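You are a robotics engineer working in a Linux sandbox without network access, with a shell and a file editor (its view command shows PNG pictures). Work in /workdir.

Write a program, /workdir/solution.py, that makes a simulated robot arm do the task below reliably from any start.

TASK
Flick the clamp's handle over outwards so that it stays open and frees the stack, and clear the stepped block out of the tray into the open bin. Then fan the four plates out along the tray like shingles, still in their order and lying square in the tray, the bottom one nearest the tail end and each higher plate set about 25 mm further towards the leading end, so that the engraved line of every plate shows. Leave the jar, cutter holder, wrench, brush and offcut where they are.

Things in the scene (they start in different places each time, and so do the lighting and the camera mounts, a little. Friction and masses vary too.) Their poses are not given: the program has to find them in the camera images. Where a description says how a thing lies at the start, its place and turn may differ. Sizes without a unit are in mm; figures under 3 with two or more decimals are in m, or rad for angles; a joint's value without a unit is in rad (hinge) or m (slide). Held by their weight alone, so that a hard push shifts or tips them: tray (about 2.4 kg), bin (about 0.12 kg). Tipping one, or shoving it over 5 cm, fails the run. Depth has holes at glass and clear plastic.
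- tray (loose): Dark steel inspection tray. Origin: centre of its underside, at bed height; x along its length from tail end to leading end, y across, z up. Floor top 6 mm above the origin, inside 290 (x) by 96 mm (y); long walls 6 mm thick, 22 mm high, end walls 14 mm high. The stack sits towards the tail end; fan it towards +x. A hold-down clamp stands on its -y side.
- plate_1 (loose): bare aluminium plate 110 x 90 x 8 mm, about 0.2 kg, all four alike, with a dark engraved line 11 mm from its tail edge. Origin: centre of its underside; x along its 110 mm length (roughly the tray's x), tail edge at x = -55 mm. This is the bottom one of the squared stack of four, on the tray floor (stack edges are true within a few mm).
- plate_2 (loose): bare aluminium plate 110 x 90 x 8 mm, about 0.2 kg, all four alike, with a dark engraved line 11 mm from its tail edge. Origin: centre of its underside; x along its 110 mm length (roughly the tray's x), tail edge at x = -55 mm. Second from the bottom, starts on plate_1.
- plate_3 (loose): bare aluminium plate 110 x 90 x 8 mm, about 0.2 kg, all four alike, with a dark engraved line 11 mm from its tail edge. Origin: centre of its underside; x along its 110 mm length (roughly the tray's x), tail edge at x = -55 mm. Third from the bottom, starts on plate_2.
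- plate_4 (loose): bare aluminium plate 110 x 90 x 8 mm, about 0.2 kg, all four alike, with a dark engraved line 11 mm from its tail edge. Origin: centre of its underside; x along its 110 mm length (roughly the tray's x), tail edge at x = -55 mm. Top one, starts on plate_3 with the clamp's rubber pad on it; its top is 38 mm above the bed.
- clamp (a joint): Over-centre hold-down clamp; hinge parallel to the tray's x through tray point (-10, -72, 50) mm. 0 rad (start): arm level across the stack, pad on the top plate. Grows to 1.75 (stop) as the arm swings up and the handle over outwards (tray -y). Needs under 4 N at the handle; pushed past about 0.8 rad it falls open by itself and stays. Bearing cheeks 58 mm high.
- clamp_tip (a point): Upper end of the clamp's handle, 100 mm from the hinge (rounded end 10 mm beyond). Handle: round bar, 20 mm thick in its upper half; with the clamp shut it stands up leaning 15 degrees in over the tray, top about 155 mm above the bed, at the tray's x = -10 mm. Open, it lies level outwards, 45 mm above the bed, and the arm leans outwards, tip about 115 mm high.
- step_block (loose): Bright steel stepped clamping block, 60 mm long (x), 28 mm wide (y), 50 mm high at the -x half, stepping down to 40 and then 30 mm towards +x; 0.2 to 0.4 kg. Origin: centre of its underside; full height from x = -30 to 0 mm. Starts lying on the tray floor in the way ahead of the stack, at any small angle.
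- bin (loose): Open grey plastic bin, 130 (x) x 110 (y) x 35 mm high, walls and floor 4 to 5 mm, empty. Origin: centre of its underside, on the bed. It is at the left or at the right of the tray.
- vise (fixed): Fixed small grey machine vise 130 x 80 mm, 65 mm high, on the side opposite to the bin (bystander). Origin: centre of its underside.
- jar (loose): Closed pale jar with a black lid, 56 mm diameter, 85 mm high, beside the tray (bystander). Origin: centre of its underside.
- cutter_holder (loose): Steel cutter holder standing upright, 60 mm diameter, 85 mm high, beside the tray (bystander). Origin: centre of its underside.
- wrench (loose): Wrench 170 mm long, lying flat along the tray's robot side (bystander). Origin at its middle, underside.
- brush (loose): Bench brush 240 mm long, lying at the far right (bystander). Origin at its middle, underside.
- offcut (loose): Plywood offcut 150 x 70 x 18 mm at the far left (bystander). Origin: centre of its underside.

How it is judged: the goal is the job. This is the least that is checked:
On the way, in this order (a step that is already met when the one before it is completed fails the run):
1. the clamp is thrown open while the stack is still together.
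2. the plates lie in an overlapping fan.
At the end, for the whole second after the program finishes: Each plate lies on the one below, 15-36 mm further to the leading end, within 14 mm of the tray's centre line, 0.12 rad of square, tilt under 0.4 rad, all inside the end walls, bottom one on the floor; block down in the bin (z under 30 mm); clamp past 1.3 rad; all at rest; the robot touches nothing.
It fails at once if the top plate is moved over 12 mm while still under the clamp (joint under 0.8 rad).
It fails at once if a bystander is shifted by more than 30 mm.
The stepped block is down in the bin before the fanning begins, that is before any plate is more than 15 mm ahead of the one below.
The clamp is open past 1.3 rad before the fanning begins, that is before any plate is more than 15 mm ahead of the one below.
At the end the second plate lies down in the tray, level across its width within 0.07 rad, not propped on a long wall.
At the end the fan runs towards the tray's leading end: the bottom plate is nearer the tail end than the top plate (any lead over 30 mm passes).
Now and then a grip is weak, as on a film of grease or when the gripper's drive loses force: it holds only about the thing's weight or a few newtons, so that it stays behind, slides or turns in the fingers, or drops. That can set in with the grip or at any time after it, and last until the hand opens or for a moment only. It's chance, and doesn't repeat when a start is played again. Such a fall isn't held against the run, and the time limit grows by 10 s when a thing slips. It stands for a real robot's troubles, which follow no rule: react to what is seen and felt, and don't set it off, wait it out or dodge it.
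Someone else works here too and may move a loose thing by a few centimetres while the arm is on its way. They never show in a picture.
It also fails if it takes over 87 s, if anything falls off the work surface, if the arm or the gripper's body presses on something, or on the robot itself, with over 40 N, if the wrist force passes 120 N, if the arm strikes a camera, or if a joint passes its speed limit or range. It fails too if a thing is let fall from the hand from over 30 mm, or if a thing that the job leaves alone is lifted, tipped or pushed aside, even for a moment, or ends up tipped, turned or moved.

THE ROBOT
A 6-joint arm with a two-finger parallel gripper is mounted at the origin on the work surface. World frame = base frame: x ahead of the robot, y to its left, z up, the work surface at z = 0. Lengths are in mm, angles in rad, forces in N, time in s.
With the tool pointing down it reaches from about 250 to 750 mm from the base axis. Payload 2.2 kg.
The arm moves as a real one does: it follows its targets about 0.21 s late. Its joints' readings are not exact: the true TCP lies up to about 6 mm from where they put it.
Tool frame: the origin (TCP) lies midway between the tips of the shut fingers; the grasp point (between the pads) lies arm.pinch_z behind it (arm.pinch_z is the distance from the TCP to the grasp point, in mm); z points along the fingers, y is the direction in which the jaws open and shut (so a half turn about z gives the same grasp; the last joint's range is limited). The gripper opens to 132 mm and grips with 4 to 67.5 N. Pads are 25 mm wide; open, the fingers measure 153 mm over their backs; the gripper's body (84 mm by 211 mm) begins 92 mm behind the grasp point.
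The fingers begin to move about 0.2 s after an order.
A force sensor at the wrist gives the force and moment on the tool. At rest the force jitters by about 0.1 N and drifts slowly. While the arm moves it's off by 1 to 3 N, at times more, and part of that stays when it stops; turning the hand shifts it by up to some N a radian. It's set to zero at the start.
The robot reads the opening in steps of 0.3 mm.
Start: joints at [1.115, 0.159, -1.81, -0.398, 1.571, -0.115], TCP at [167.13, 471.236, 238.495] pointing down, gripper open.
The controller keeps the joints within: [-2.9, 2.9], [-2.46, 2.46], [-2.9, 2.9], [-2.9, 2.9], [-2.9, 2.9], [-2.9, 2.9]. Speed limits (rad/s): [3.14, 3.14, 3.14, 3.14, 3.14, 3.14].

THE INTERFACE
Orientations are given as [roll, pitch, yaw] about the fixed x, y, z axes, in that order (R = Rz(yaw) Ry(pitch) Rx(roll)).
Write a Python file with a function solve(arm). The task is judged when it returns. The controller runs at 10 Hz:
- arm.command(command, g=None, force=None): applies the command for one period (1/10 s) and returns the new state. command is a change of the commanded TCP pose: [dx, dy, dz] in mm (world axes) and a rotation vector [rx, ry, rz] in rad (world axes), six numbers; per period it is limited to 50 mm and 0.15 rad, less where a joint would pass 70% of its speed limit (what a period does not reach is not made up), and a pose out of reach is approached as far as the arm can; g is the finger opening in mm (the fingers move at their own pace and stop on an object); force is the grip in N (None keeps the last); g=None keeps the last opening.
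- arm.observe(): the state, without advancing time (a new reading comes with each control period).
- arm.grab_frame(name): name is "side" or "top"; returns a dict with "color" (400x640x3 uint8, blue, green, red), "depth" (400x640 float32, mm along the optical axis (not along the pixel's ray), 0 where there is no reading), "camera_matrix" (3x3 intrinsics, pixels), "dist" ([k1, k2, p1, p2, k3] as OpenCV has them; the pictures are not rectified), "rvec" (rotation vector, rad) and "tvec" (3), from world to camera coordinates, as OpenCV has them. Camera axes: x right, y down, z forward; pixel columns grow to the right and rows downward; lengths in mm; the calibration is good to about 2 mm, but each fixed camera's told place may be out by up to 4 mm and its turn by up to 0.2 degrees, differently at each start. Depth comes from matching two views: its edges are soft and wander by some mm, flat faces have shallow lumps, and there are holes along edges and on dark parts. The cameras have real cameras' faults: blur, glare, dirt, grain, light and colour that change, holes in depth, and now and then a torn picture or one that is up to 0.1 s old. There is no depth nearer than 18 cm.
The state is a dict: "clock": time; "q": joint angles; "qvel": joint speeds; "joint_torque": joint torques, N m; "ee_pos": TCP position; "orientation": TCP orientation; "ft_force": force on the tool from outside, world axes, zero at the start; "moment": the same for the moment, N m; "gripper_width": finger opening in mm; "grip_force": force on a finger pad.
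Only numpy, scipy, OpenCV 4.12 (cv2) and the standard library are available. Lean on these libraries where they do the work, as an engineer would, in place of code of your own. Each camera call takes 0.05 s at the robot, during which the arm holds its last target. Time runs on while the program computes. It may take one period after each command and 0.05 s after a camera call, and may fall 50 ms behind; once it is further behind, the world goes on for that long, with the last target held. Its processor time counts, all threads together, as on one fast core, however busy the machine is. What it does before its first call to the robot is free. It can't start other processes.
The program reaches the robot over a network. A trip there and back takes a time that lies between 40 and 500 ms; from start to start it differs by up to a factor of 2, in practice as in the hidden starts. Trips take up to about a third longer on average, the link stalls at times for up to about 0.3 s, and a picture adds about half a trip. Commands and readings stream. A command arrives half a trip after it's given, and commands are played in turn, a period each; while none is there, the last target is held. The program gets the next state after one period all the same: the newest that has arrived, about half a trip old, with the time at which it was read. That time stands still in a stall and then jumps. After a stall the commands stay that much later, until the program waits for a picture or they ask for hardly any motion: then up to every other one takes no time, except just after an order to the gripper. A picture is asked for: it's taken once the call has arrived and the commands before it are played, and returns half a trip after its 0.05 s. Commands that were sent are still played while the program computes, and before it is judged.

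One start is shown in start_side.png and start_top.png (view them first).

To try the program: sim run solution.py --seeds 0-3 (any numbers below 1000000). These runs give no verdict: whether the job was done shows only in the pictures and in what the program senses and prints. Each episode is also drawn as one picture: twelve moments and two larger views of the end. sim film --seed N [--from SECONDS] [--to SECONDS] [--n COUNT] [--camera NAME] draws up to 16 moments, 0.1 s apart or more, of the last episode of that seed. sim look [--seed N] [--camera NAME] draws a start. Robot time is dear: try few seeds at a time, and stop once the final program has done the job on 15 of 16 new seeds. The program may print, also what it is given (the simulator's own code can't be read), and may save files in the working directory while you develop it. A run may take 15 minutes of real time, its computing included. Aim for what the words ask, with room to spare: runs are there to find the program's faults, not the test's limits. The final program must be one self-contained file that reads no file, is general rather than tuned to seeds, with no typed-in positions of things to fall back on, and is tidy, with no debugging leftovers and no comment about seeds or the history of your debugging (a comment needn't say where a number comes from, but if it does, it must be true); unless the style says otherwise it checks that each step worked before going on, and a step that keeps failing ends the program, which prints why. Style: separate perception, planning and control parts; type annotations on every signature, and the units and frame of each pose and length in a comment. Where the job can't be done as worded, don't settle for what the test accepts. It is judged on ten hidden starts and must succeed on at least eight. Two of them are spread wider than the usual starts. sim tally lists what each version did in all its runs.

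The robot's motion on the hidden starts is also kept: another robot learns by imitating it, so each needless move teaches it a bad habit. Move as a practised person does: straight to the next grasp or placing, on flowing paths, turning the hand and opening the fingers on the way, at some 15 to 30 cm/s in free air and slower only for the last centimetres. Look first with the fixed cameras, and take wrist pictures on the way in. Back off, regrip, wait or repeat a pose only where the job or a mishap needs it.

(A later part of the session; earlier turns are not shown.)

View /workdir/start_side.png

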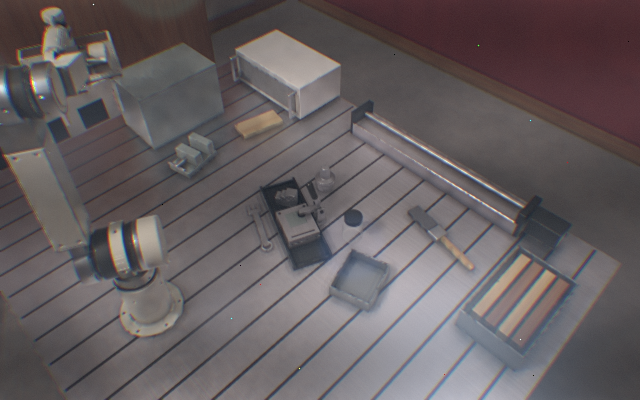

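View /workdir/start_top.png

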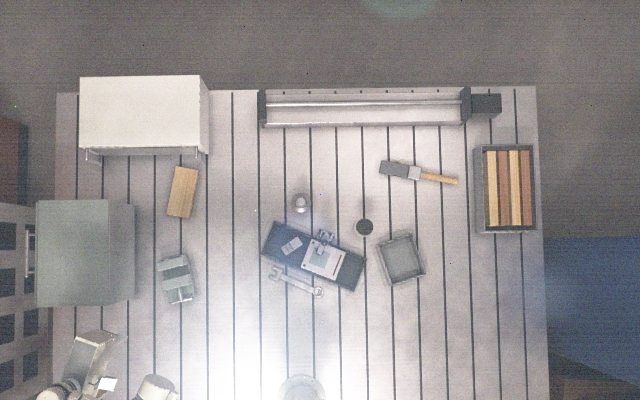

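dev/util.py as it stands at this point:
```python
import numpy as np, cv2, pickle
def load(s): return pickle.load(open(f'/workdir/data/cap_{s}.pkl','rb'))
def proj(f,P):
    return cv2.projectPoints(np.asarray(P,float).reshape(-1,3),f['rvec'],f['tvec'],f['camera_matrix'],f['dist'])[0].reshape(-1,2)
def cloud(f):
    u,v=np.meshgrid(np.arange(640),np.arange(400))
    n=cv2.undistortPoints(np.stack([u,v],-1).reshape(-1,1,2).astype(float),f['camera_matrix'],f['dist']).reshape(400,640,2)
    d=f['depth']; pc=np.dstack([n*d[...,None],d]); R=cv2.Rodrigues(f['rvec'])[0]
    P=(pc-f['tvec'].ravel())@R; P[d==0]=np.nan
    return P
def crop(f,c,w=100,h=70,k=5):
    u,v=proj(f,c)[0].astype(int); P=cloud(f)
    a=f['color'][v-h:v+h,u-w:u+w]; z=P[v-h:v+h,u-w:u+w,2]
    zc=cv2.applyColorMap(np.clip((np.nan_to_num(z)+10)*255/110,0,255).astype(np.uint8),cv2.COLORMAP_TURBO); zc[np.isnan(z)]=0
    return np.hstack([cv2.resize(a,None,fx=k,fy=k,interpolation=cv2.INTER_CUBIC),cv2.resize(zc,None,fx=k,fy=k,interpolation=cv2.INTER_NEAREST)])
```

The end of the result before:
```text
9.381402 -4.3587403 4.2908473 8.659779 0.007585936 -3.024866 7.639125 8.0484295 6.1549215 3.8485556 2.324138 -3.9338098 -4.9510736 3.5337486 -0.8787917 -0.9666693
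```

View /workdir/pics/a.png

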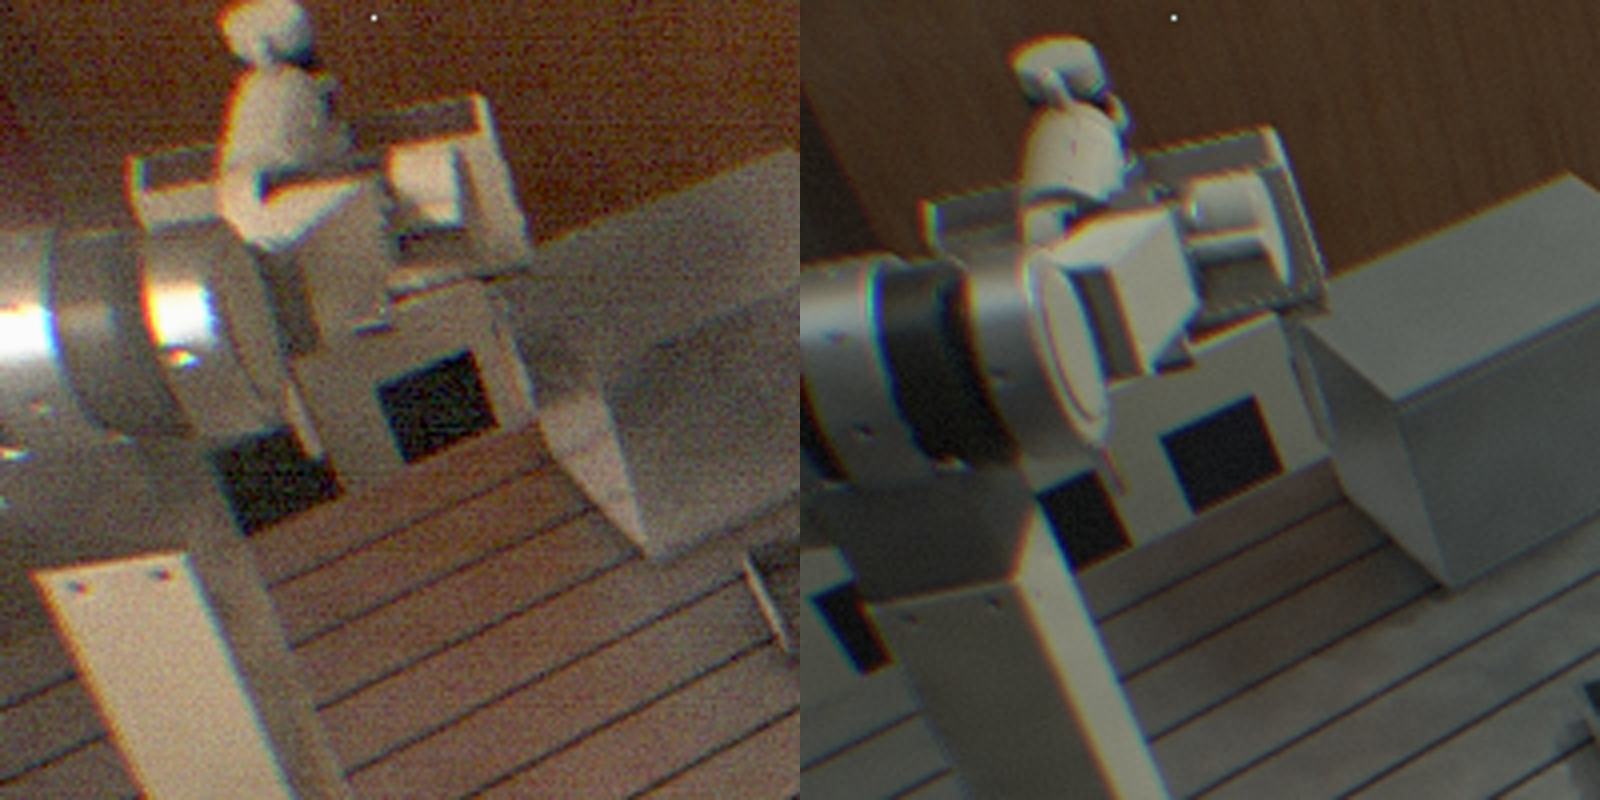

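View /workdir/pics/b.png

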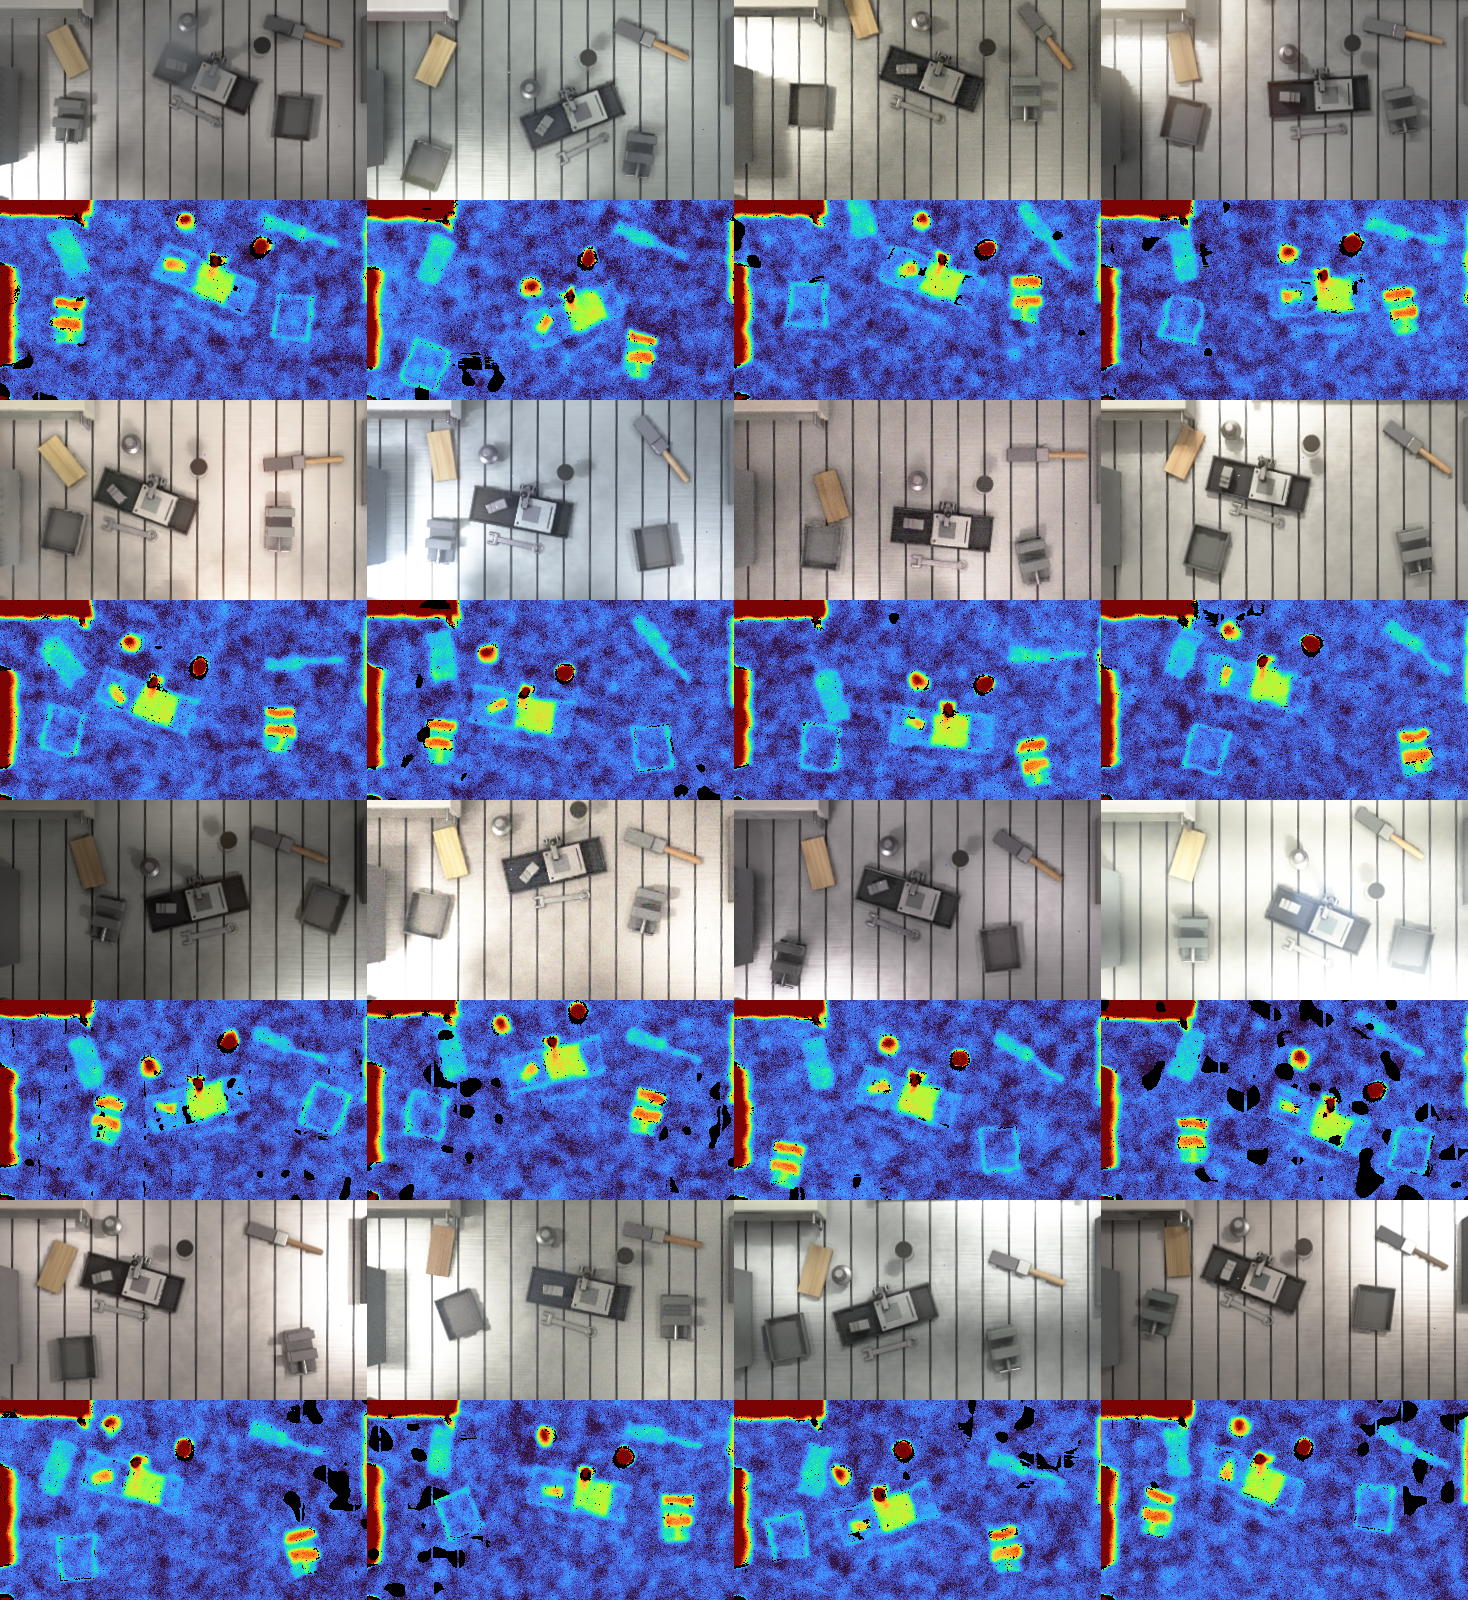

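```bash
cd /workdir/dev; cat > perc.py <<'E'
from __future__ import annotations

import math
from dataclasses import dataclass
from typing import Any, Callable, Optional, Sequence

import cv2
import numpy as np
from scipy.optimize import least_squares
from scipy.spatial.transform import Rotation

Array = np.ndarray
cv2.setNumThreads(1)

# ----------------------------------------------------------------------------
# Geometry. Lengths are in mm and angles in rad throughout. "World" is the
# robot's base frame; the other frames are those of the task description.
# ----------------------------------------------------------------------------

FLOOR_Z = 6.0  # tray frame: top of the floor
WALL_Z = 22.0  # tray frame: top of the long walls
END_WALL_Z = 14.0  # tray frame: top of the end walls
TRAY_INNER = (145.0, 48.0)  # tray frame: inside half length and half width
TRAY_OUTER = (151.0, 54.0)  # tray frame: outside half length and half width
PLATE_HALF = (55.0, 45.0)  # plate frame: half length and half width
PLATE_THICKNESS = 8.0
PLATE_COUNT = 4
LINE_INSET = 11.0  # plate frame: engraved line, from the tail edge
STACK_Z = FLOOR_Z + PLATE_COUNT * PLATE_THICKNESS  # tray frame: top of the stack
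HINGE = np.array([-10.0, -72.0, 50.0])  # tray frame: a point on the clamp's hinge
HANDLE_LENGTH = 100.0  # from the hinge to the centre of the handle's round end
HANDLE_LEAN = math.radians(15.0)  # shut handle, from upright towards tray +y
BLOCK_HALF = (30.0, 14.0)  # block frame: half length and half width
BIN_HALF = (65.0, 55.0)  # bin frame: half length and half width
BIN_HEIGHT = 35.0
BIN_WALL = 4.5  # thickness of the bin's walls and floor


@dataclass(frozen=True)
class Pose:
    """A frame that lies flat: origin (x, y, z) in mm and yaw in rad, in the world."""

    x: float
    y: float
    yaw: float
    z: float = 0.0

    @property
    def origin(self) -> Array:
        return np.array([self.x, self.y, self.z])

    @property
    def axes(self) -> Array:
        c, s = math.cos(self.yaw), math.sin(self.yaw)
        return np.array([[c, -s, 0.0], [s, c, 0.0], [0.0, 0.0, 1.0]])

    def to_world(self, points: Array | Sequence[float]) -> Array:
        """Points (..., 3) in this frame to the world, mm."""
        return np.asarray(points, float) @ self.axes.T + self.origin

    def to_local(self, points: Array | Sequence[float]) -> Array:
        """World points (..., 3) to this frame, mm."""
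        return (np.asarray(points, float) - self.origin) @ self.axes

    def distance(self, other: Pose) -> float:
        """Level distance between the two origins, mm."""
        return math.hypot(self.x - other.x, self.y - other.y)


def wrap(angle: float, period: float = 2 * math.pi) -> float:
    """The angle (rad) brought to within half a period of zero."""
    return (angle + period / 2) % period - period / 2


@dataclass(frozen=True)
class Box:
    """Part of a model: corners in the thing's frame (mm), brightness from 0 to 1."""

    low: tuple[float, float, float]
    high: tuple[float, float, float]
    shade: float


@dataclass(frozen=True)
class Model:
    """How a thing looks: boxes on a plain ground that is compared up to a margin."""

    boxes: tuple[Box, ...]
    ground_shade: float
    margin: float  # mm of ground round the boxes
    plane: float  # mm above the thing's origin: pictures are rectified to this level
    height_weight: float  # share of the score that comes from depth


TRAY = Model(
    (
        Box((-151, -54, 0), (151, 54, 10), 0.0),
        Box((-80, -45, 0), (30, 45, STACK_Z), 1.0),
        Box((-28, -85, 0), (8, -50, 58), 0.5),
    ),
    ground_shade=1.0, margin=18.0, plane=20.0, height_weight=0.5,
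)
BLOCK = Model(
    (
        Box((-30, -14, 0), (0, 14, 50), 1.0),
        Box((0, -14, 0), (15, 14, 40), 1.0),
        Box((15, -14, 0), (30, 14, 30), 1.0),
    ),
    ground_shade=0.0, margin=9.0, plane=35.0, height_weight=0.4,
)
BIN = Model(
    (
        Box((-65, -55, 0), (65, 55, BIN_WALL), 0.0),
        Box((-65, -55, 0), (-60, 55, BIN_HEIGHT), 0.0),
        Box((60, -55, 0), (65, 55, BIN_HEIGHT), 0.0),
        Box((-65, -55, 0), (65, -50, BIN_HEIGHT), 0.0),
        Box((-65, 50, 0), (65, 55, BIN_HEIGHT), 0.0),
    ),
    ground_shade=1.0, margin=18.0, plane=20.0, height_weight=0.6,
)

# ----------------------------------------------------------------------------
# Perception
# ----------------------------------------------------------------------------

WORK_CENTRE = Pose(480.0, 0.0, 0.0)  # world: middle of the searched part of the bed
WORK_HALF = (280.0, 460.0)  # world: its half sizes along x and y
ROBOT_ABOVE = 110.0  # world z: what is seen higher than this hides the things below
DEPTH_BLUR = 6.0  # mm over which the depth pictures smear an edge


class View:
    """One picture of a fixed camera, addressed by world points."""

    def __init__(self, frame: dict[str, Any]) -> None:
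        self.matrix = np.asarray(frame["camera_matrix"], float)
        self.dist = np.asarray(frame["dist"], float).ravel()
        self.rotation = cv2.Rodrigues(np.asarray(frame["rvec"], float))[0]
        self.eye = -self.rotation.T @ np.asarray(frame["tvec"], float).ravel()  # world, mm
        self.gray = cv2.cvtColor(frame["color"], cv2.COLOR_BGR2GRAY).astype(np.float32)
        self.depth = frame["depth"]
        self.bed = np.zeros(3)  # measured height of the bed: mm per x, per y, and at the base
        self.bed = self._fit_bed()

    def project(self, points: Array) -> tuple[Array, Array]:
        """Pixels (..., 2) and depths (mm) of world points (..., 3)."""
        local = (points - self.eye) @ self.rotation.T
        ray = local[..., :2] / local[..., 2:]
        r2 = np.sum(ray * ray, axis=-1, keepdims=True)
        k1, k2, _, _, k3 = self.dist
        ray = ray * (1 + r2 * (k1 + r2 * (k2 + r2 * k3)))
        pixels = ray * np.diag(self.matrix)[:2] + self.matrix[:2, 2]
        return pixels.astype(np.float32), local[..., 2]

    def sample(self, points: Array) -> tuple[Array, Array]:
        """Brightness and world z (mm, NaN in holes) of what is seen towards world points (n, m, 3)."""
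        pixels, depth = self.project(points)
        gray = cv2.remap(self.gray, pixels, None, cv2.INTER_CUBIC, borderMode=cv2.BORDER_REPLICATE)
        seen = cv2.remap(self.depth, pixels, None, cv2.INTER_NEAREST)
        height = self.eye[2] + (points[..., 2] - self.eye[2]) * seen / depth
        height -= points[..., :2] @ self.bed[:2] + self.bed[2]
        return gray, np.where(seen > 0, height, np.nan).astype(np.float32)

    def _fit_bed(self) -> Array:
        """The plane at which the depth picture puts the bed, which is truly at z = 0."""
        points = level_grid(WORK_CENTRE, WORK_HALF, 16.0, 0.0)
        height = self.sample(points)[1].ravel()
        terms = np.column_stack([points.reshape(-1, 3)[:, :2], np.ones(height.size)])
        plane = np.array([0.0, 0.0, np.median(height[np.abs(height) < 40])])
        for tolerance in (12.0, 7.0):
            on_bed = np.abs(height - terms @ plane) < tolerance
            plane = np.linalg.lstsq(terms[on_bed], height[on_bed], rcond=None)[0]
        return plane


def level_grid(centre: Pose, half: Sequence[float], step: float, z: float) -> Array:
    """World points (n, m, 3) at level z of a frame, over +-half along its x and y, mm."""
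    x, y = (np.arange(-math.ceil(h / step), math.ceil(h / step) + 1) * step for h in half)
    return centre.to_world(np.stack(np.broadcast_arrays(x[:, None], y[None, :], z), axis=-1))


def render(model: Model, pose: Pose, eye: Array, points: Array) -> tuple[Array, Array, Array]:
    """Brightness, height and outline of a model, seen from eye towards world points (n, m, 3)."""
    start = pose.to_local(eye).astype(np.float32)
    rays = np.moveaxis(pose.to_local(points) - start, -1, 0).astype(np.float32)
    inverse = 1 / np.where(rays == 0, np.float32(1e-6), rays)
    nearest = -start[2] * inverse[2]
    shade = np.full(nearest.shape, model.ground_shade, np.float32)
    outline = np.zeros(nearest.shape, np.uint8)
    for box in model.boxes:
        a = (np.float32(box.low) - start)[:, None, None] * inverse
        b = (np.float32(box.high) - start)[:, None, None] * inverse
        enter, leave = np.minimum(a, b).max(axis=0), np.maximum(a, b).min(axis=0)
        hit = (enter < leave) & (enter < nearest)
        nearest = np.where(hit, enter, nearest)
        shade[hit] = box.shade * np.where(enter[hit] > b[2][hit], 0.6, 1.0)
        outline[hit] = 1
    return shade, start[2] + nearest * rays[2], outline


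def fill(image: Array, known: Array, sigma: float) -> Array:
    """The image with its unknown pixels taken from known ones about sigma pixels away."""
    weight = cv2.GaussianBlur(known.astype(np.float32), (0, 0), sigma)
    total = cv2.GaussianBlur(np.where(known, image, 0).astype(np.float32), (0, 0), sigma)
    usual = np.median(image[known]) if known.any() else 0.0
    return np.where(known, image, (total + 1e-3 * usual) / (weight + 1e-3)).astype(np.float32)


def match(view: View, model: Model, centre: Pose, reach: Sequence[float], turns: Array,
          step: float) -> tuple[Pose, float]:
    """Best pose of a model and its correlation with the picture.

    The search covers +-reach (mm) along the axes of centre, in steps of step (mm),
    and the turns (rad) from its yaw.
    """
    corners = np.array([corner for box in model.boxes for corner in (box.low, box.high)])
    slant = np.linalg.norm((view.eye - centre.origin)[:2]) / view.eye[2]
    radius = np.hypot(*np.abs(corners[:, :2]).max(axis=0)) + model.margin + slant * model.plane / 2
    patch = level_grid(centre, (radius, radius), step, model.plane)
    area = level_grid(centre, (radius + reach[0], radius + reach[1]), step, model.plane)
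    gray, height = view.sample(area)
    hidden = cv2.dilate((height > ROBOT_ABOVE).astype(np.uint8), np.ones((3, 3), np.uint8)) > 0
    gray = fill(gray, ~hidden, 6.0 / step)
    height = fill(height, np.isfinite(height) & ~hidden, 6.0 / step)
    size = 2 * round(model.margin / step) + 1
    margin = cv2.getStructuringElement(cv2.MORPH_ELLIPSE, (size, size))
    best, best_score = centre, -1.0
    for turn in turns:
        pose = Pose(centre.x, centre.y, centre.yaw + turn, centre.z)
        shade, relief, outline = render(model, pose, view.eye, patch)
        mask = cv2.dilate(outline, margin)
        shade = cv2.GaussianBlur(shade, (0, 0), max(2.0 / step, 0.6))
        relief = cv2.GaussianBlur(relief, (0, 0), DEPTH_BLUR / step)
        scores = ((1 - model.height_weight) * correlate(gray, shade, mask)
                  + model.height_weight * correlate(height, relief, mask))
        index = np.unravel_index(np.argmax(scores), scores.shape)
        if scores[index] > best_score:
            best_score = float(scores[index])
            x, y, _ = area[index[0] + len(patch) // 2, index[1] + len(patch) // 2]
            best = Pose(x, y, wrap(pose.yaw), centre.z)
    return best, best_score


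def correlate(image: Array, template: Array, mask: Array) -> Array:
    """Normalised correlation of the masked template with the image, at every shift."""
    scores = cv2.matchTemplate(image - image.mean(), template, cv2.TM_CCOEFF_NORMED, mask=mask)
    return np.where(np.abs(scores) <= 1.0, scores, 0.0)


def turns_within(limit: float, step: float) -> Array:
    """Evenly spaced turns from -limit to limit, rad."""
    count = round(limit / step)
    return np.arange(-count, count + 1) * step


def edge_offsets(view: View, points: Array, normals: Array, reach: float) -> tuple[Array, Array]:
    """How far (mm) along its world normal the picture brightens most near each world point.

    Also tells which of the points show a clear edge that the robot does not hide.
    """
    step = 0.5
    shifts = np.arange(-reach - 2, reach + 2 + step / 2, step)
    gray, height = view.sample(points[:, None] + shifts[None, :, None] * normals[:, None])
    slope = np.gradient(cv2.GaussianBlur(gray, (13, 1), 2.0), axis=1)[:, 4:-4]
    peak, strength = slope.argmax(axis=1), slope.max(axis=1)
    free = ~(height > ROBOT_ABOVE).any(axis=1)
    clear = free & (peak > 0) & (peak < slope.shape[1] - 1)
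    if clear.any():
        clear &= strength > 0.35 * np.median(strength[clear])
    return shifts[4:-4][peak], clear


def fit_outline(view: View, pose: Pose, points: Array, normals: Array,
                reaches: Sequence[float]) -> tuple[Pose, float]:
    """The pose that lays an outline on the picture's edges, and the share of it that fits.

    points (mm) and normals are in the thing's frame; the normals point to the brighter side.
    """
    terms = np.column_stack([normals[:, :2], points[:, 0] * normals[:, 1] - points[:, 1] * normals[:, 0]])
    share = 0.0
    for reach in reaches:
        offsets, clear = edge_offsets(view, pose.to_world(points), normals @ pose.axes.T, reach)
        if clear.sum() < 8:
            return pose, 0.0
        change = least_squares(lambda c: terms[clear] @ c - offsets[clear], np.zeros(3),
                               jac=lambda c: terms[clear].copy(), loss="soft_l1", f_scale=0.7,
                               x_scale=[1.0, 1.0, 0.01]).x
        x, y, _ = pose.to_world([change[0], change[1], 0.0])
        pose = Pose(x, y, pose.yaw + change[2], pose.z)
        share = float(np.mean(clear & (np.abs(terms @ change - offsets) < 2.0)))
    return pose, share


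def rectangle(half: Sequence[float], spacing: float) -> tuple[Array, Array]:
    """Points (mm) round a centred rectangle at z = 0, short of its corners, and outward normals."""
    points, normals = [], []
    for axis in (0, 1):
        across = half[1 - axis] - 7.0
        gap = spacing / 2 if axis == 0 else spacing
        for side in (-1.0, 1.0):
            for along in np.linspace(-across, across, round(2 * across / gap) + 1):
                normals.append(np.eye(3)[axis] * side)
                points.append(normals[-1] * half[axis] + np.eye(3)[1 - axis] * along)
    return np.array(points), np.array(normals)


def refine_tray(view: View, tray: Pose) -> tuple[Pose, float]:
    """The tray's pose from its dark outline on the bed, and the share of the outline that fits."""
    points, normals = rectangle(TRAY_OUTER, 8.0)
    sight = tray.to_local(view.eye) - points
    faces_away = np.sum(sight * normals, axis=1) < 0
    points[:, 2] = faces_away * np.where(normals[:, 0] != 0, END_WALL_Z, WALL_Z)
    at_clamp = (normals[:, 1] < 0) & (np.abs(points[:, 0] - HINGE[0]) < 35)
    return fit_outline(view, tray, points[~at_clamp], normals[~at_clamp], (12.0, 5.0))


def find_tray(view: View) -> tuple[Pose, float]:
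    rough, s = match(view, TRAY, WORK_CENTRE, (200.0, 260.0), np.arange(36) * math.pi / 18, 9.0)
    rough, s = match(view, TRAY, rough, (16.0, 16.0), turns_within(0.12, 0.04), 4.0)
    return refine_tray(view, rough)+(s,)

def find_top_plate(view, tray, x):
    points, normals = rectangle(PLATE_HALF, 6.0)
    c=tray.to_world([x,0,0])
    return fit_outline(view, Pose(c[0],c[1],tray.yaw,STACK_Z), points, -normals, (20.0, 5.0))

def find_block(view,tray):
    c=tray.to_world([90,0,0])
    rough,s=match(view,BLOCK,Pose(c[0],c[1],tray.yaw,FLOOR_Z),(50,40),np.arange(24)*math.pi/12,3.5)
    return match(view,BLOCK,rough,(4.5,4.5),turns_within(0.16,0.04),1.5)

def find_bin(view):
    rough,s=match(view,BIN,WORK_CENTRE,(260,460),np.arange(12)*math.pi/12,7.0)
    return match(view,BIN,rough,(12,12),turns_within(0.16,0.08),3.0)
E
cat > t1.py <<'E'
from util import *; from perc import *; import time
ims=[]
def draw(im,v,pose,half,z,col):
    P=pose.to_world([[half[0],half[1],z],[half[0],-half[1],z],[-half[0],-half[1],z],[-half[0],half[1],z]])
    cv2.polylines(im,[((v.project(P)[0]+.5)*2*16-8).astype(np.int32)],True,col,1,cv2.LINE_AA,4)
for s in range(16):
    fr=load(s); t0=time.process_time(); T=View(fr[0]); S=View(fr[1]); t1=time.process_time()
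    tr,sh,sc=find_tray(T); t2=time.process_time()
    ts,shs=refine_tray(S,tr)
    pl,ps=find_top_plate(T,tr,-25); t3=time.process_time()
    b,bs=find_block(T,tr); t4=time.process_time(); b2,bs2=find_block(S,ts)
    t5=time.process_time();n,ns=find_bin(T);t6=time.process_time()
    n2,ns2=match(S,BIN,n,(50,50),turns_within(.4,.1),4.0)
    f=lambda p,q:'%6.1f %5.1f %5.2f'%(*q.to_local(p.origin)[:2],wrap(p.yaw-q.yaw))
    print(s,'tray %4.0f %4.0f %.2f sc %.2f %.2f|side'%(tr.x,tr.y,tr.yaw,sc,sh),f(ts,tr),'%.2f'%shs,'|pl',f(pl,tr),'%.2f'%ps,'|blk',f(b,tr),'%.2f'%bs,f(b2,ts),'%.2f'%bs2,'|bin %.0f %.0f %.2f %.2f'%(n.x,n.y,n.yaw,ns),f(n2,n),'%.2f'%ns2)
    im=cv2.resize(fr[0]['color'],None,fx=2,fy=2,interpolation=cv2.INTER_CUBIC)
    draw(im,T,tr,TRAY_OUTER,14,(0,255,0));draw(im,T,pl,PLATE_HALF,0,(0,0,255));draw(im,T,b,BLOCK_HALF,40,(255,0,255));draw(im,T,n,BIN_HALF,35,(0,255,255))
    ims.append(im[350:650,300:940])
print(np.diff([t0,t1,t2,t3,t4,t5,t6]))
cv2.imwrite('../pics/a.png',np.vstack([np.hstack(ims[3*i:3*i+3]) for i in range(5)]))
E
OMP_NUM_THREADS=1 python3 t1.py
```

View /workdir/pics/a.png

```text
0 tray  564  -65 1.16 sc 0.74 0.79|side   -6.7   1.6 -0.04 0.45 |pl  -27.7   2.0  0.01 0.95 |blk   95.9  -1.8 -2.88 0.87  101.9   7.4  0.10 0.67 |bin 449 -327 3.04 0.75    8.0   4.0  0.00 0.79
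1 tray  454  -66 1.95 sc 0.73 0.87|side  -11.8   2.6 -0.00 0.73 |pl  -39.7  -0.0 -0.01 0.91 |blk   89.5  -5.5  0.56 0.94   90.0  -3.5  0.52 0.80 |bin 304 375 2.80 0.67   -8.0  12.0  0.10 0.49
2 tray  565  -43 1.23 sc 0.80 0.89|side    5.1   2.2  0.00 0.83 |pl  -30.1   1.3 -0.02 0.97 |blk   80.9   0.4  0.34 0.91   84.4   0.4  0.42 0.66 |bin 487 329 3.04 0.64    4.0  -4.0  0.10 0.78
3 tray  513 -102 1.64 sc 0.72 0.87|side   -0.6   0.5  0.00 0.63 |pl  -43.0   0.1 -0.01 0.94 |blk   86.5  -3.5  3.02 0.89   98.3  -7.7 -0.52 0.55 |bin 441 307 2.88 0.60    4.0   4.0  0.00 0.76
4 tray  498  114 1.22 sc 0.81 0.88|side    0.1  -0.1 -0.01 0.52 |pl  -31.2   0.9 -0.01 0.87 |blk   88.5  11.0 -0.44 0.94   87.3  15.3 -0.44 0.83 |bin 410 364 2.88 0.70    0.0   0.0  0.00 0.67
5 tray  466   89 1.39 sc 0.72 0.89|side    1.5  -0.2  0.00 0.89 |pl  -44.0   0.5 -0.02 0.97 |blk   73.8  -2.7  0.52 0.93   77.3  -2.8  0.48 0.76 |bin 359 -304 0.10 0.74   -0.0  -8.0  0.00 0.77
6 tray  414  -73 1.47 sc 0.82 0.93|side    4.7  -2.9  0.00 0.85 |pl  -26.6   0.8 -0.00 0.91 |blk   85.0  -8.5  0.00 0.93   86.5 -10.5 -0.04 0.91 |bin 360 291 3.04 0.63   -8.0   4.0  0.00 0.51
7 tray  549   80 1.34 sc 0.75 0.85|side    4.1   2.7  0.00 0.77 |pl  -36.7   1.3  0.02 0.94 |blk   97.0   2.0  1.45 0.89   94.9   3.1  1.35 0.69 |bin 352 232 2.88 0.70   -0.0  -4.0  0.00 0.74
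8 tray  491  -40 1.81 sc 0.79 0.84|side   -4.6   4.1  0.00 0.79 |pl  -28.7   0.4 -0.00 0.95 |blk   93.1  -8.4 -0.26 0.92   93.1  -8.4 -0.26 0.92 |bin 476 -421 2.78 0.67    0.0   8.0  0.00 0.85
9 tray  606  -11 1.80 sc 0.79 0.91|side    4.5   9.4  0.00 0.83 |pl  -30.8   1.9  0.02 0.95 |blk   78.2   6.3  0.60 0.95   79.5   7.0  0.48 0.82 |bin 456 373 2.96 0.57   16.0   4.0  0.10 0.46
10 tray  510   30 1.26 sc 0.75 0.85|side    4.6  -1.1  0.01 0.57 |pl  -36.0   1.3  0.04 0.95 |blk   91.5   0.5  0.60 0.92   92.8   4.8  0.60 0.84 |bin 354 -245 0.10 0.73   -4.0   0.0  0.00 0.76
11 tray  440  -99 1.18 sc 0.73 0.70|side    4.4  -5.9 -0.01 0.63 |pl  -41.8   1.5 -0.01 0.98 |blk   92.0  -5.5 -3.14 0.88   95.0  -5.0 -0.04 0.89 |bin 385 261 0.16 0.22   -4.0 -24.0 -0.20 0.21
12 tray  555  156 1.30 sc 0.74 0.86|side    0.0   7.8  0.01 0.80 |pl  -39.8   0.3 -0.02 0.93 |blk   86.5  10.5  0.48 0.94   88.0   7.9  0.44 0.83 |bin 327 319 0.10 0.72  -12.0  -0.0  0.00 0.74
13 tray  520  -84 1.37 sc 0.72 0.93|side   -2.3   6.7  0.00 0.91 |pl  -42.6   0.7 -0.02 0.97 |blk   77.5   7.0  0.04 0.94   78.0   7.0  0.08 0.80 |bin 459 273 0.34 0.68  -12.0  -0.0  0.00 0.79
14 tray  458   97 1.88 sc 0.77 0.76|side   -5.2   1.3 -0.00 0.71 |pl  -33.5   0.3  0.01 0.95 |blk   83.0   9.0 -0.12 0.93   83.0   7.0 -0.10 0.86 |bin 390 389 0.18 0.61   -4.0 -12.0  0.00 0.57
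15 tray  564   95 1.19 sc 0.76 0.83|side   -4.4  -2.9 -0.01 0.54 |pl  -34.2  -1.0 -0.00 0.94 |blk   76.0   3.5 -1.57 0.93   76.0   7.0 -1.57 0.82 |bin 476 -270 -0.08 0.69   -4.0  -4.0 -0.10 0.77
[0.00169803 0.23119664 0.00687498 0.10383509 0.13001861 0.11250563]
```

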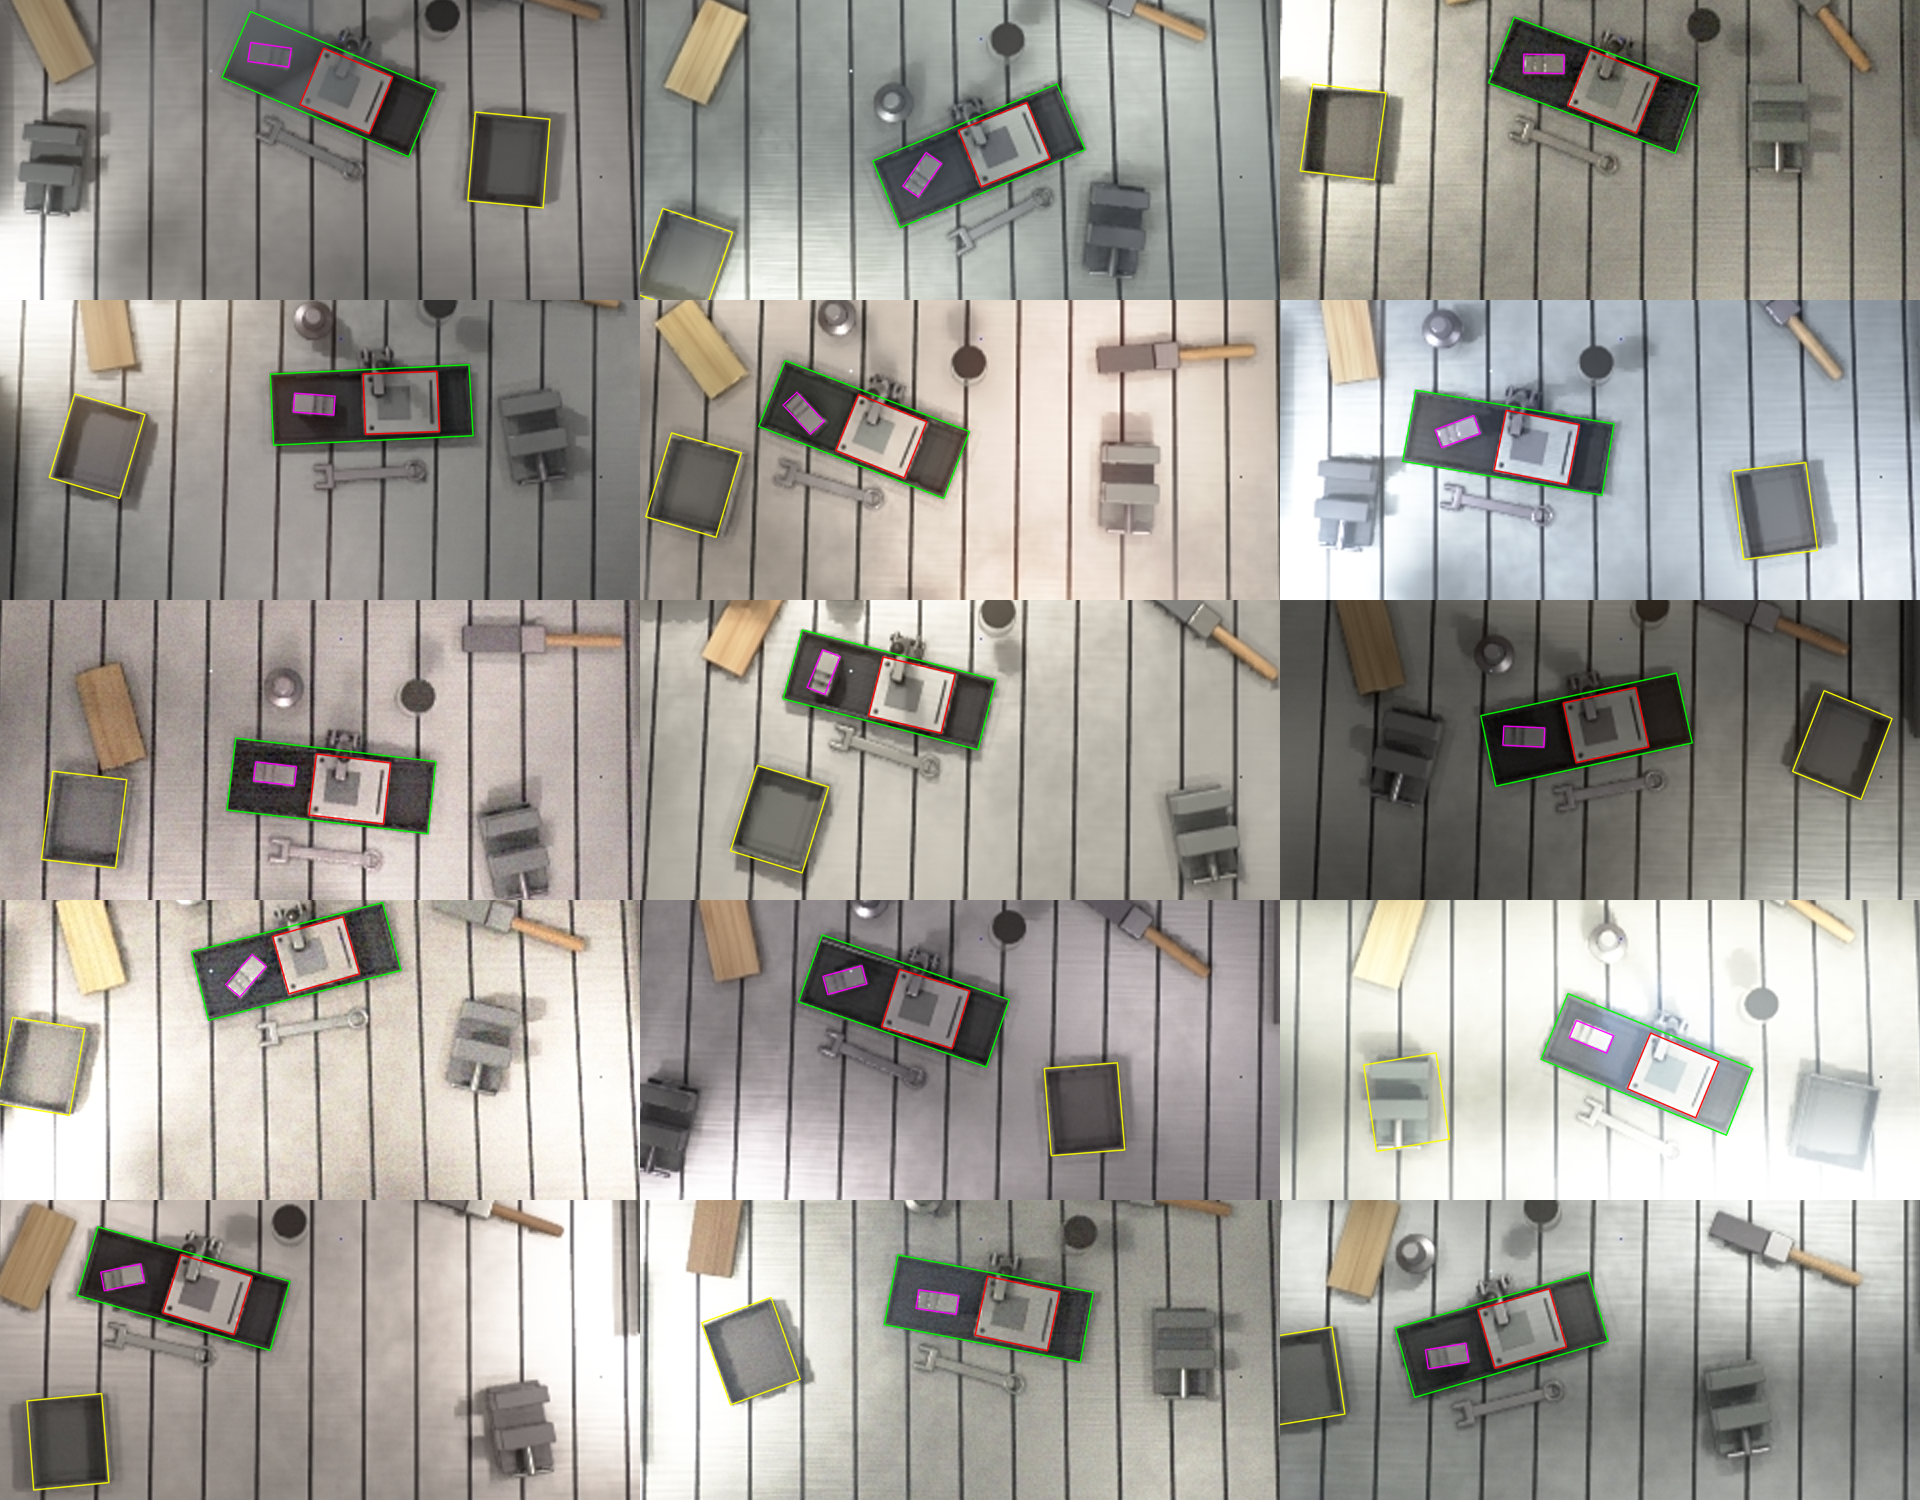

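```bash
cd /workdir/dev; cat > proto_tail.py <<'E'

import pickle
class Ctl:
    def __init__(s,arm):
        s.arm=arm; s.st=arm.observe(); s.p=s.st['ee_pos'].copy(); s.yaw=s.st['orientation'][2]; s.log=[]; s.frames=[]; s.tag=''
    def step(s,p,yaw,g=None,f=None):
        s.st=s.arm.command([*(p-s.p),0,0,yaw-s.yaw],g,f); s.p=np.array(p); s.yaw=yaw
        s.log.append(dict(s.st,cmd=s.p.copy(),tag=s.tag))
    def wait(s,n,g=None,f=None):
        for i in range(n): s.step(s.p,s.yaw,g,f)
    def go(s,p,v=200,yaw=None,g=None,stop=None):
        yaw=s.yaw if yaw is None else yaw
        p0,y0=s.p.copy(),s.yaw; n=max(2,int(max(np.linalg.norm(p-p0)/v,abs(yaw-y0)/0.9)*10+1))
        for i in range(1,n+1):
            u=i/n
            if v>60: u=u*u*(3-2*u)
            s.step(p0+(p-p0)*u,y0+(yaw-y0)*u,g)
            if stop and stop(): return True
    def pic(s,tag):
        for n in('top','side'):
            f=s.arm.grab_frame(n); f['name']=n; f['tag']=tag; f['state']=s.arm.observe(); s.frames.append(f)
        return View(s.frames[-2]),View(s.frames[-1])
def solve(arm):
    c=Ctl(arm)
    try: run(c)
    finally: pickle.dump((c.log,c.frames,c.tr),open('/workdir/data/new.pkl','wb'))
def run(c):
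    T,S=c.pic('start')
    tt,_,_=find_tray(T); ts,_=refine_tray(S,tt)
    tr=Pose((tt.x+ts.x)/2,(tt.y+ts.y)/2,tt.yaw); c.tr=tr
    pl=tt.to_local(find_top_plate(T,tt,-35)[0].origin); b,_=find_block(T,tt); bl=tt.to_local(b.origin); n,_=find_bin(T)
    print(tr,pl,bl,n)
    W=tr.to_world
    c.tag='toclamp'; c.go(W([-10,0,140]),yaw=tr.yaw,g=0); c.wait(3); c.pic('preflick')
    c.tag='flick'; c.go(W([-10,-125,126]),60); c.wait(3); c.pic('flicked')
    c.go(W([0,-125,160]))
    by=tr.yaw+wrap(b.yaw-tr.yaw,np.pi)
    c.tag='toblock'; c.go(W([bl[0],bl[1],150]),yaw=by,g=60); c.go(W([bl[0],bl[1],90]));c.wait(3); c.pic('hover')
    c.tag='down'; c.go(W([bl[0],bl[1],29]),70); c.tag='grip'; c.wait(12,0,40); c.pic('grip')
    c.tag='lift'; c.go(W([bl[0],bl[1],150]),150); c.wait(5);c.pic('lifted')
    c.tag='carry'; c.go(n.to_world([0,0,150])); c.go(n.to_world([0,0,80]));c.wait(5); c.pic('overbin')
    c.tag='place'; c.go(n.to_world([0,0,38])); c.wait(4); f0=c.st['ft_force'][2]
    c.go(n.to_world([0,0,20]),10,stop=lambda:c.st['ft_force'][2]-f0>3); c.wait(8,50)
    c.tag='tofan'; c.go(n.to_world([0,0,150]));c.wait(3); c.pic('placed')
    tail=pl[0]-55; x=(tail-145)/2
    c.go(W([x,0,150]),yaw=tr.yaw,g=26); c.go(W([x,0,70])); c.wait(3); c.pic('prefan'); c.go(W([x,0,16]),70); c.wait(4)
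    c.tag='touch'; f0=c.st['ft_force'][2]
    c.go(W([x,0,-4]),8,stop=lambda:c.st['ft_force'][2]-f0>2.5); z=c.st['ee_pos'][2]; c.wait(5); c.pic('touch'); print('z',z,c.p[2])
    c.tag='square'; c.go(W([x,0,z+3]),30); x=tail-12.5+8; c.go(W([x,0,z+3]),30); c.wait(4); c.pic('sq')
    for k in range(1,4):
        c.tag='push%d'%k
        c.go(W([x-3,0,z+3+8*k-8]),30); c.go(W([x-3,0,z+3+8*k]),30); x+=24; c.go(W([x,0,z+3+8*k]),30); c.wait(4); c.pic('p%d'%k)
    c.tag='away'; c.go(W([x-8,0,z+27]),30); c.go(W([x-8,0,150])); c.wait(3);c.pic('above'); c.go(W([170,150,200])); c.wait(3); c.pic('end')
E
cat perc.py proto_tail.py > proto.py; cd ..; sim run dev/proto.py --seeds 1; mv data/new.pkl data/proto_1.pkl
cat > dev/showlog.py <<'E'
import sys,pickle,numpy as np
from perc import *
import __main__
class U(pickle.Unpickler):
    def find_class(s,m,n): return Pose if n=='Pose' else super().find_class(m,n)
def rd(fn): return U(open(fn,'rb')).load()
if __name__=='__main__':
  log,fr,tr=rd(sys.argv[1]); np.set_printoptions(precision=1,suppress=True,floatmode='fixed')
  for l in log:
    if len(sys.argv)<3 or l['tag'] in sys.argv[2:]: print('%.2f'%l['clock'],l['tag'],tr.to_local(l['cmd']),tr.to_local(l['ee_pos']),l['ft_force']@tr.axes,'%.1f %.1f'%(l['gripper_width'],l['grip_force']))
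E
ls pics
```

```text
seed 1: ran (48.08 s, 0.61 s of it while the program computed)
  peaks (forces smoothed over 0.04 s; joint_speed as a share of its limit): {'wrist_N': 27.87, 'joint_speed': 0.36}
  printed:
    Pose(x=np.float64(454.72912700082696), y=np.float64(-71.46511843411929), yaw=np.float64(1.9469791830156045), z=0.0) [-39.71160884   0.06852286  38.        ] [89.45096189 -5.54903811  6.        ] Pose(x=np.float64(304.22354286469243), y=np.float64(375.1022225211328), yaw=np.float64(2.799793265790644), z=0.0)
    z 5.376923257529994 0.615384615384615
seed 1 drawn, picture: /workdir/pics/film_18_1.png
1 run
a.png
b.png
film_18_1.png
look_1.png
```

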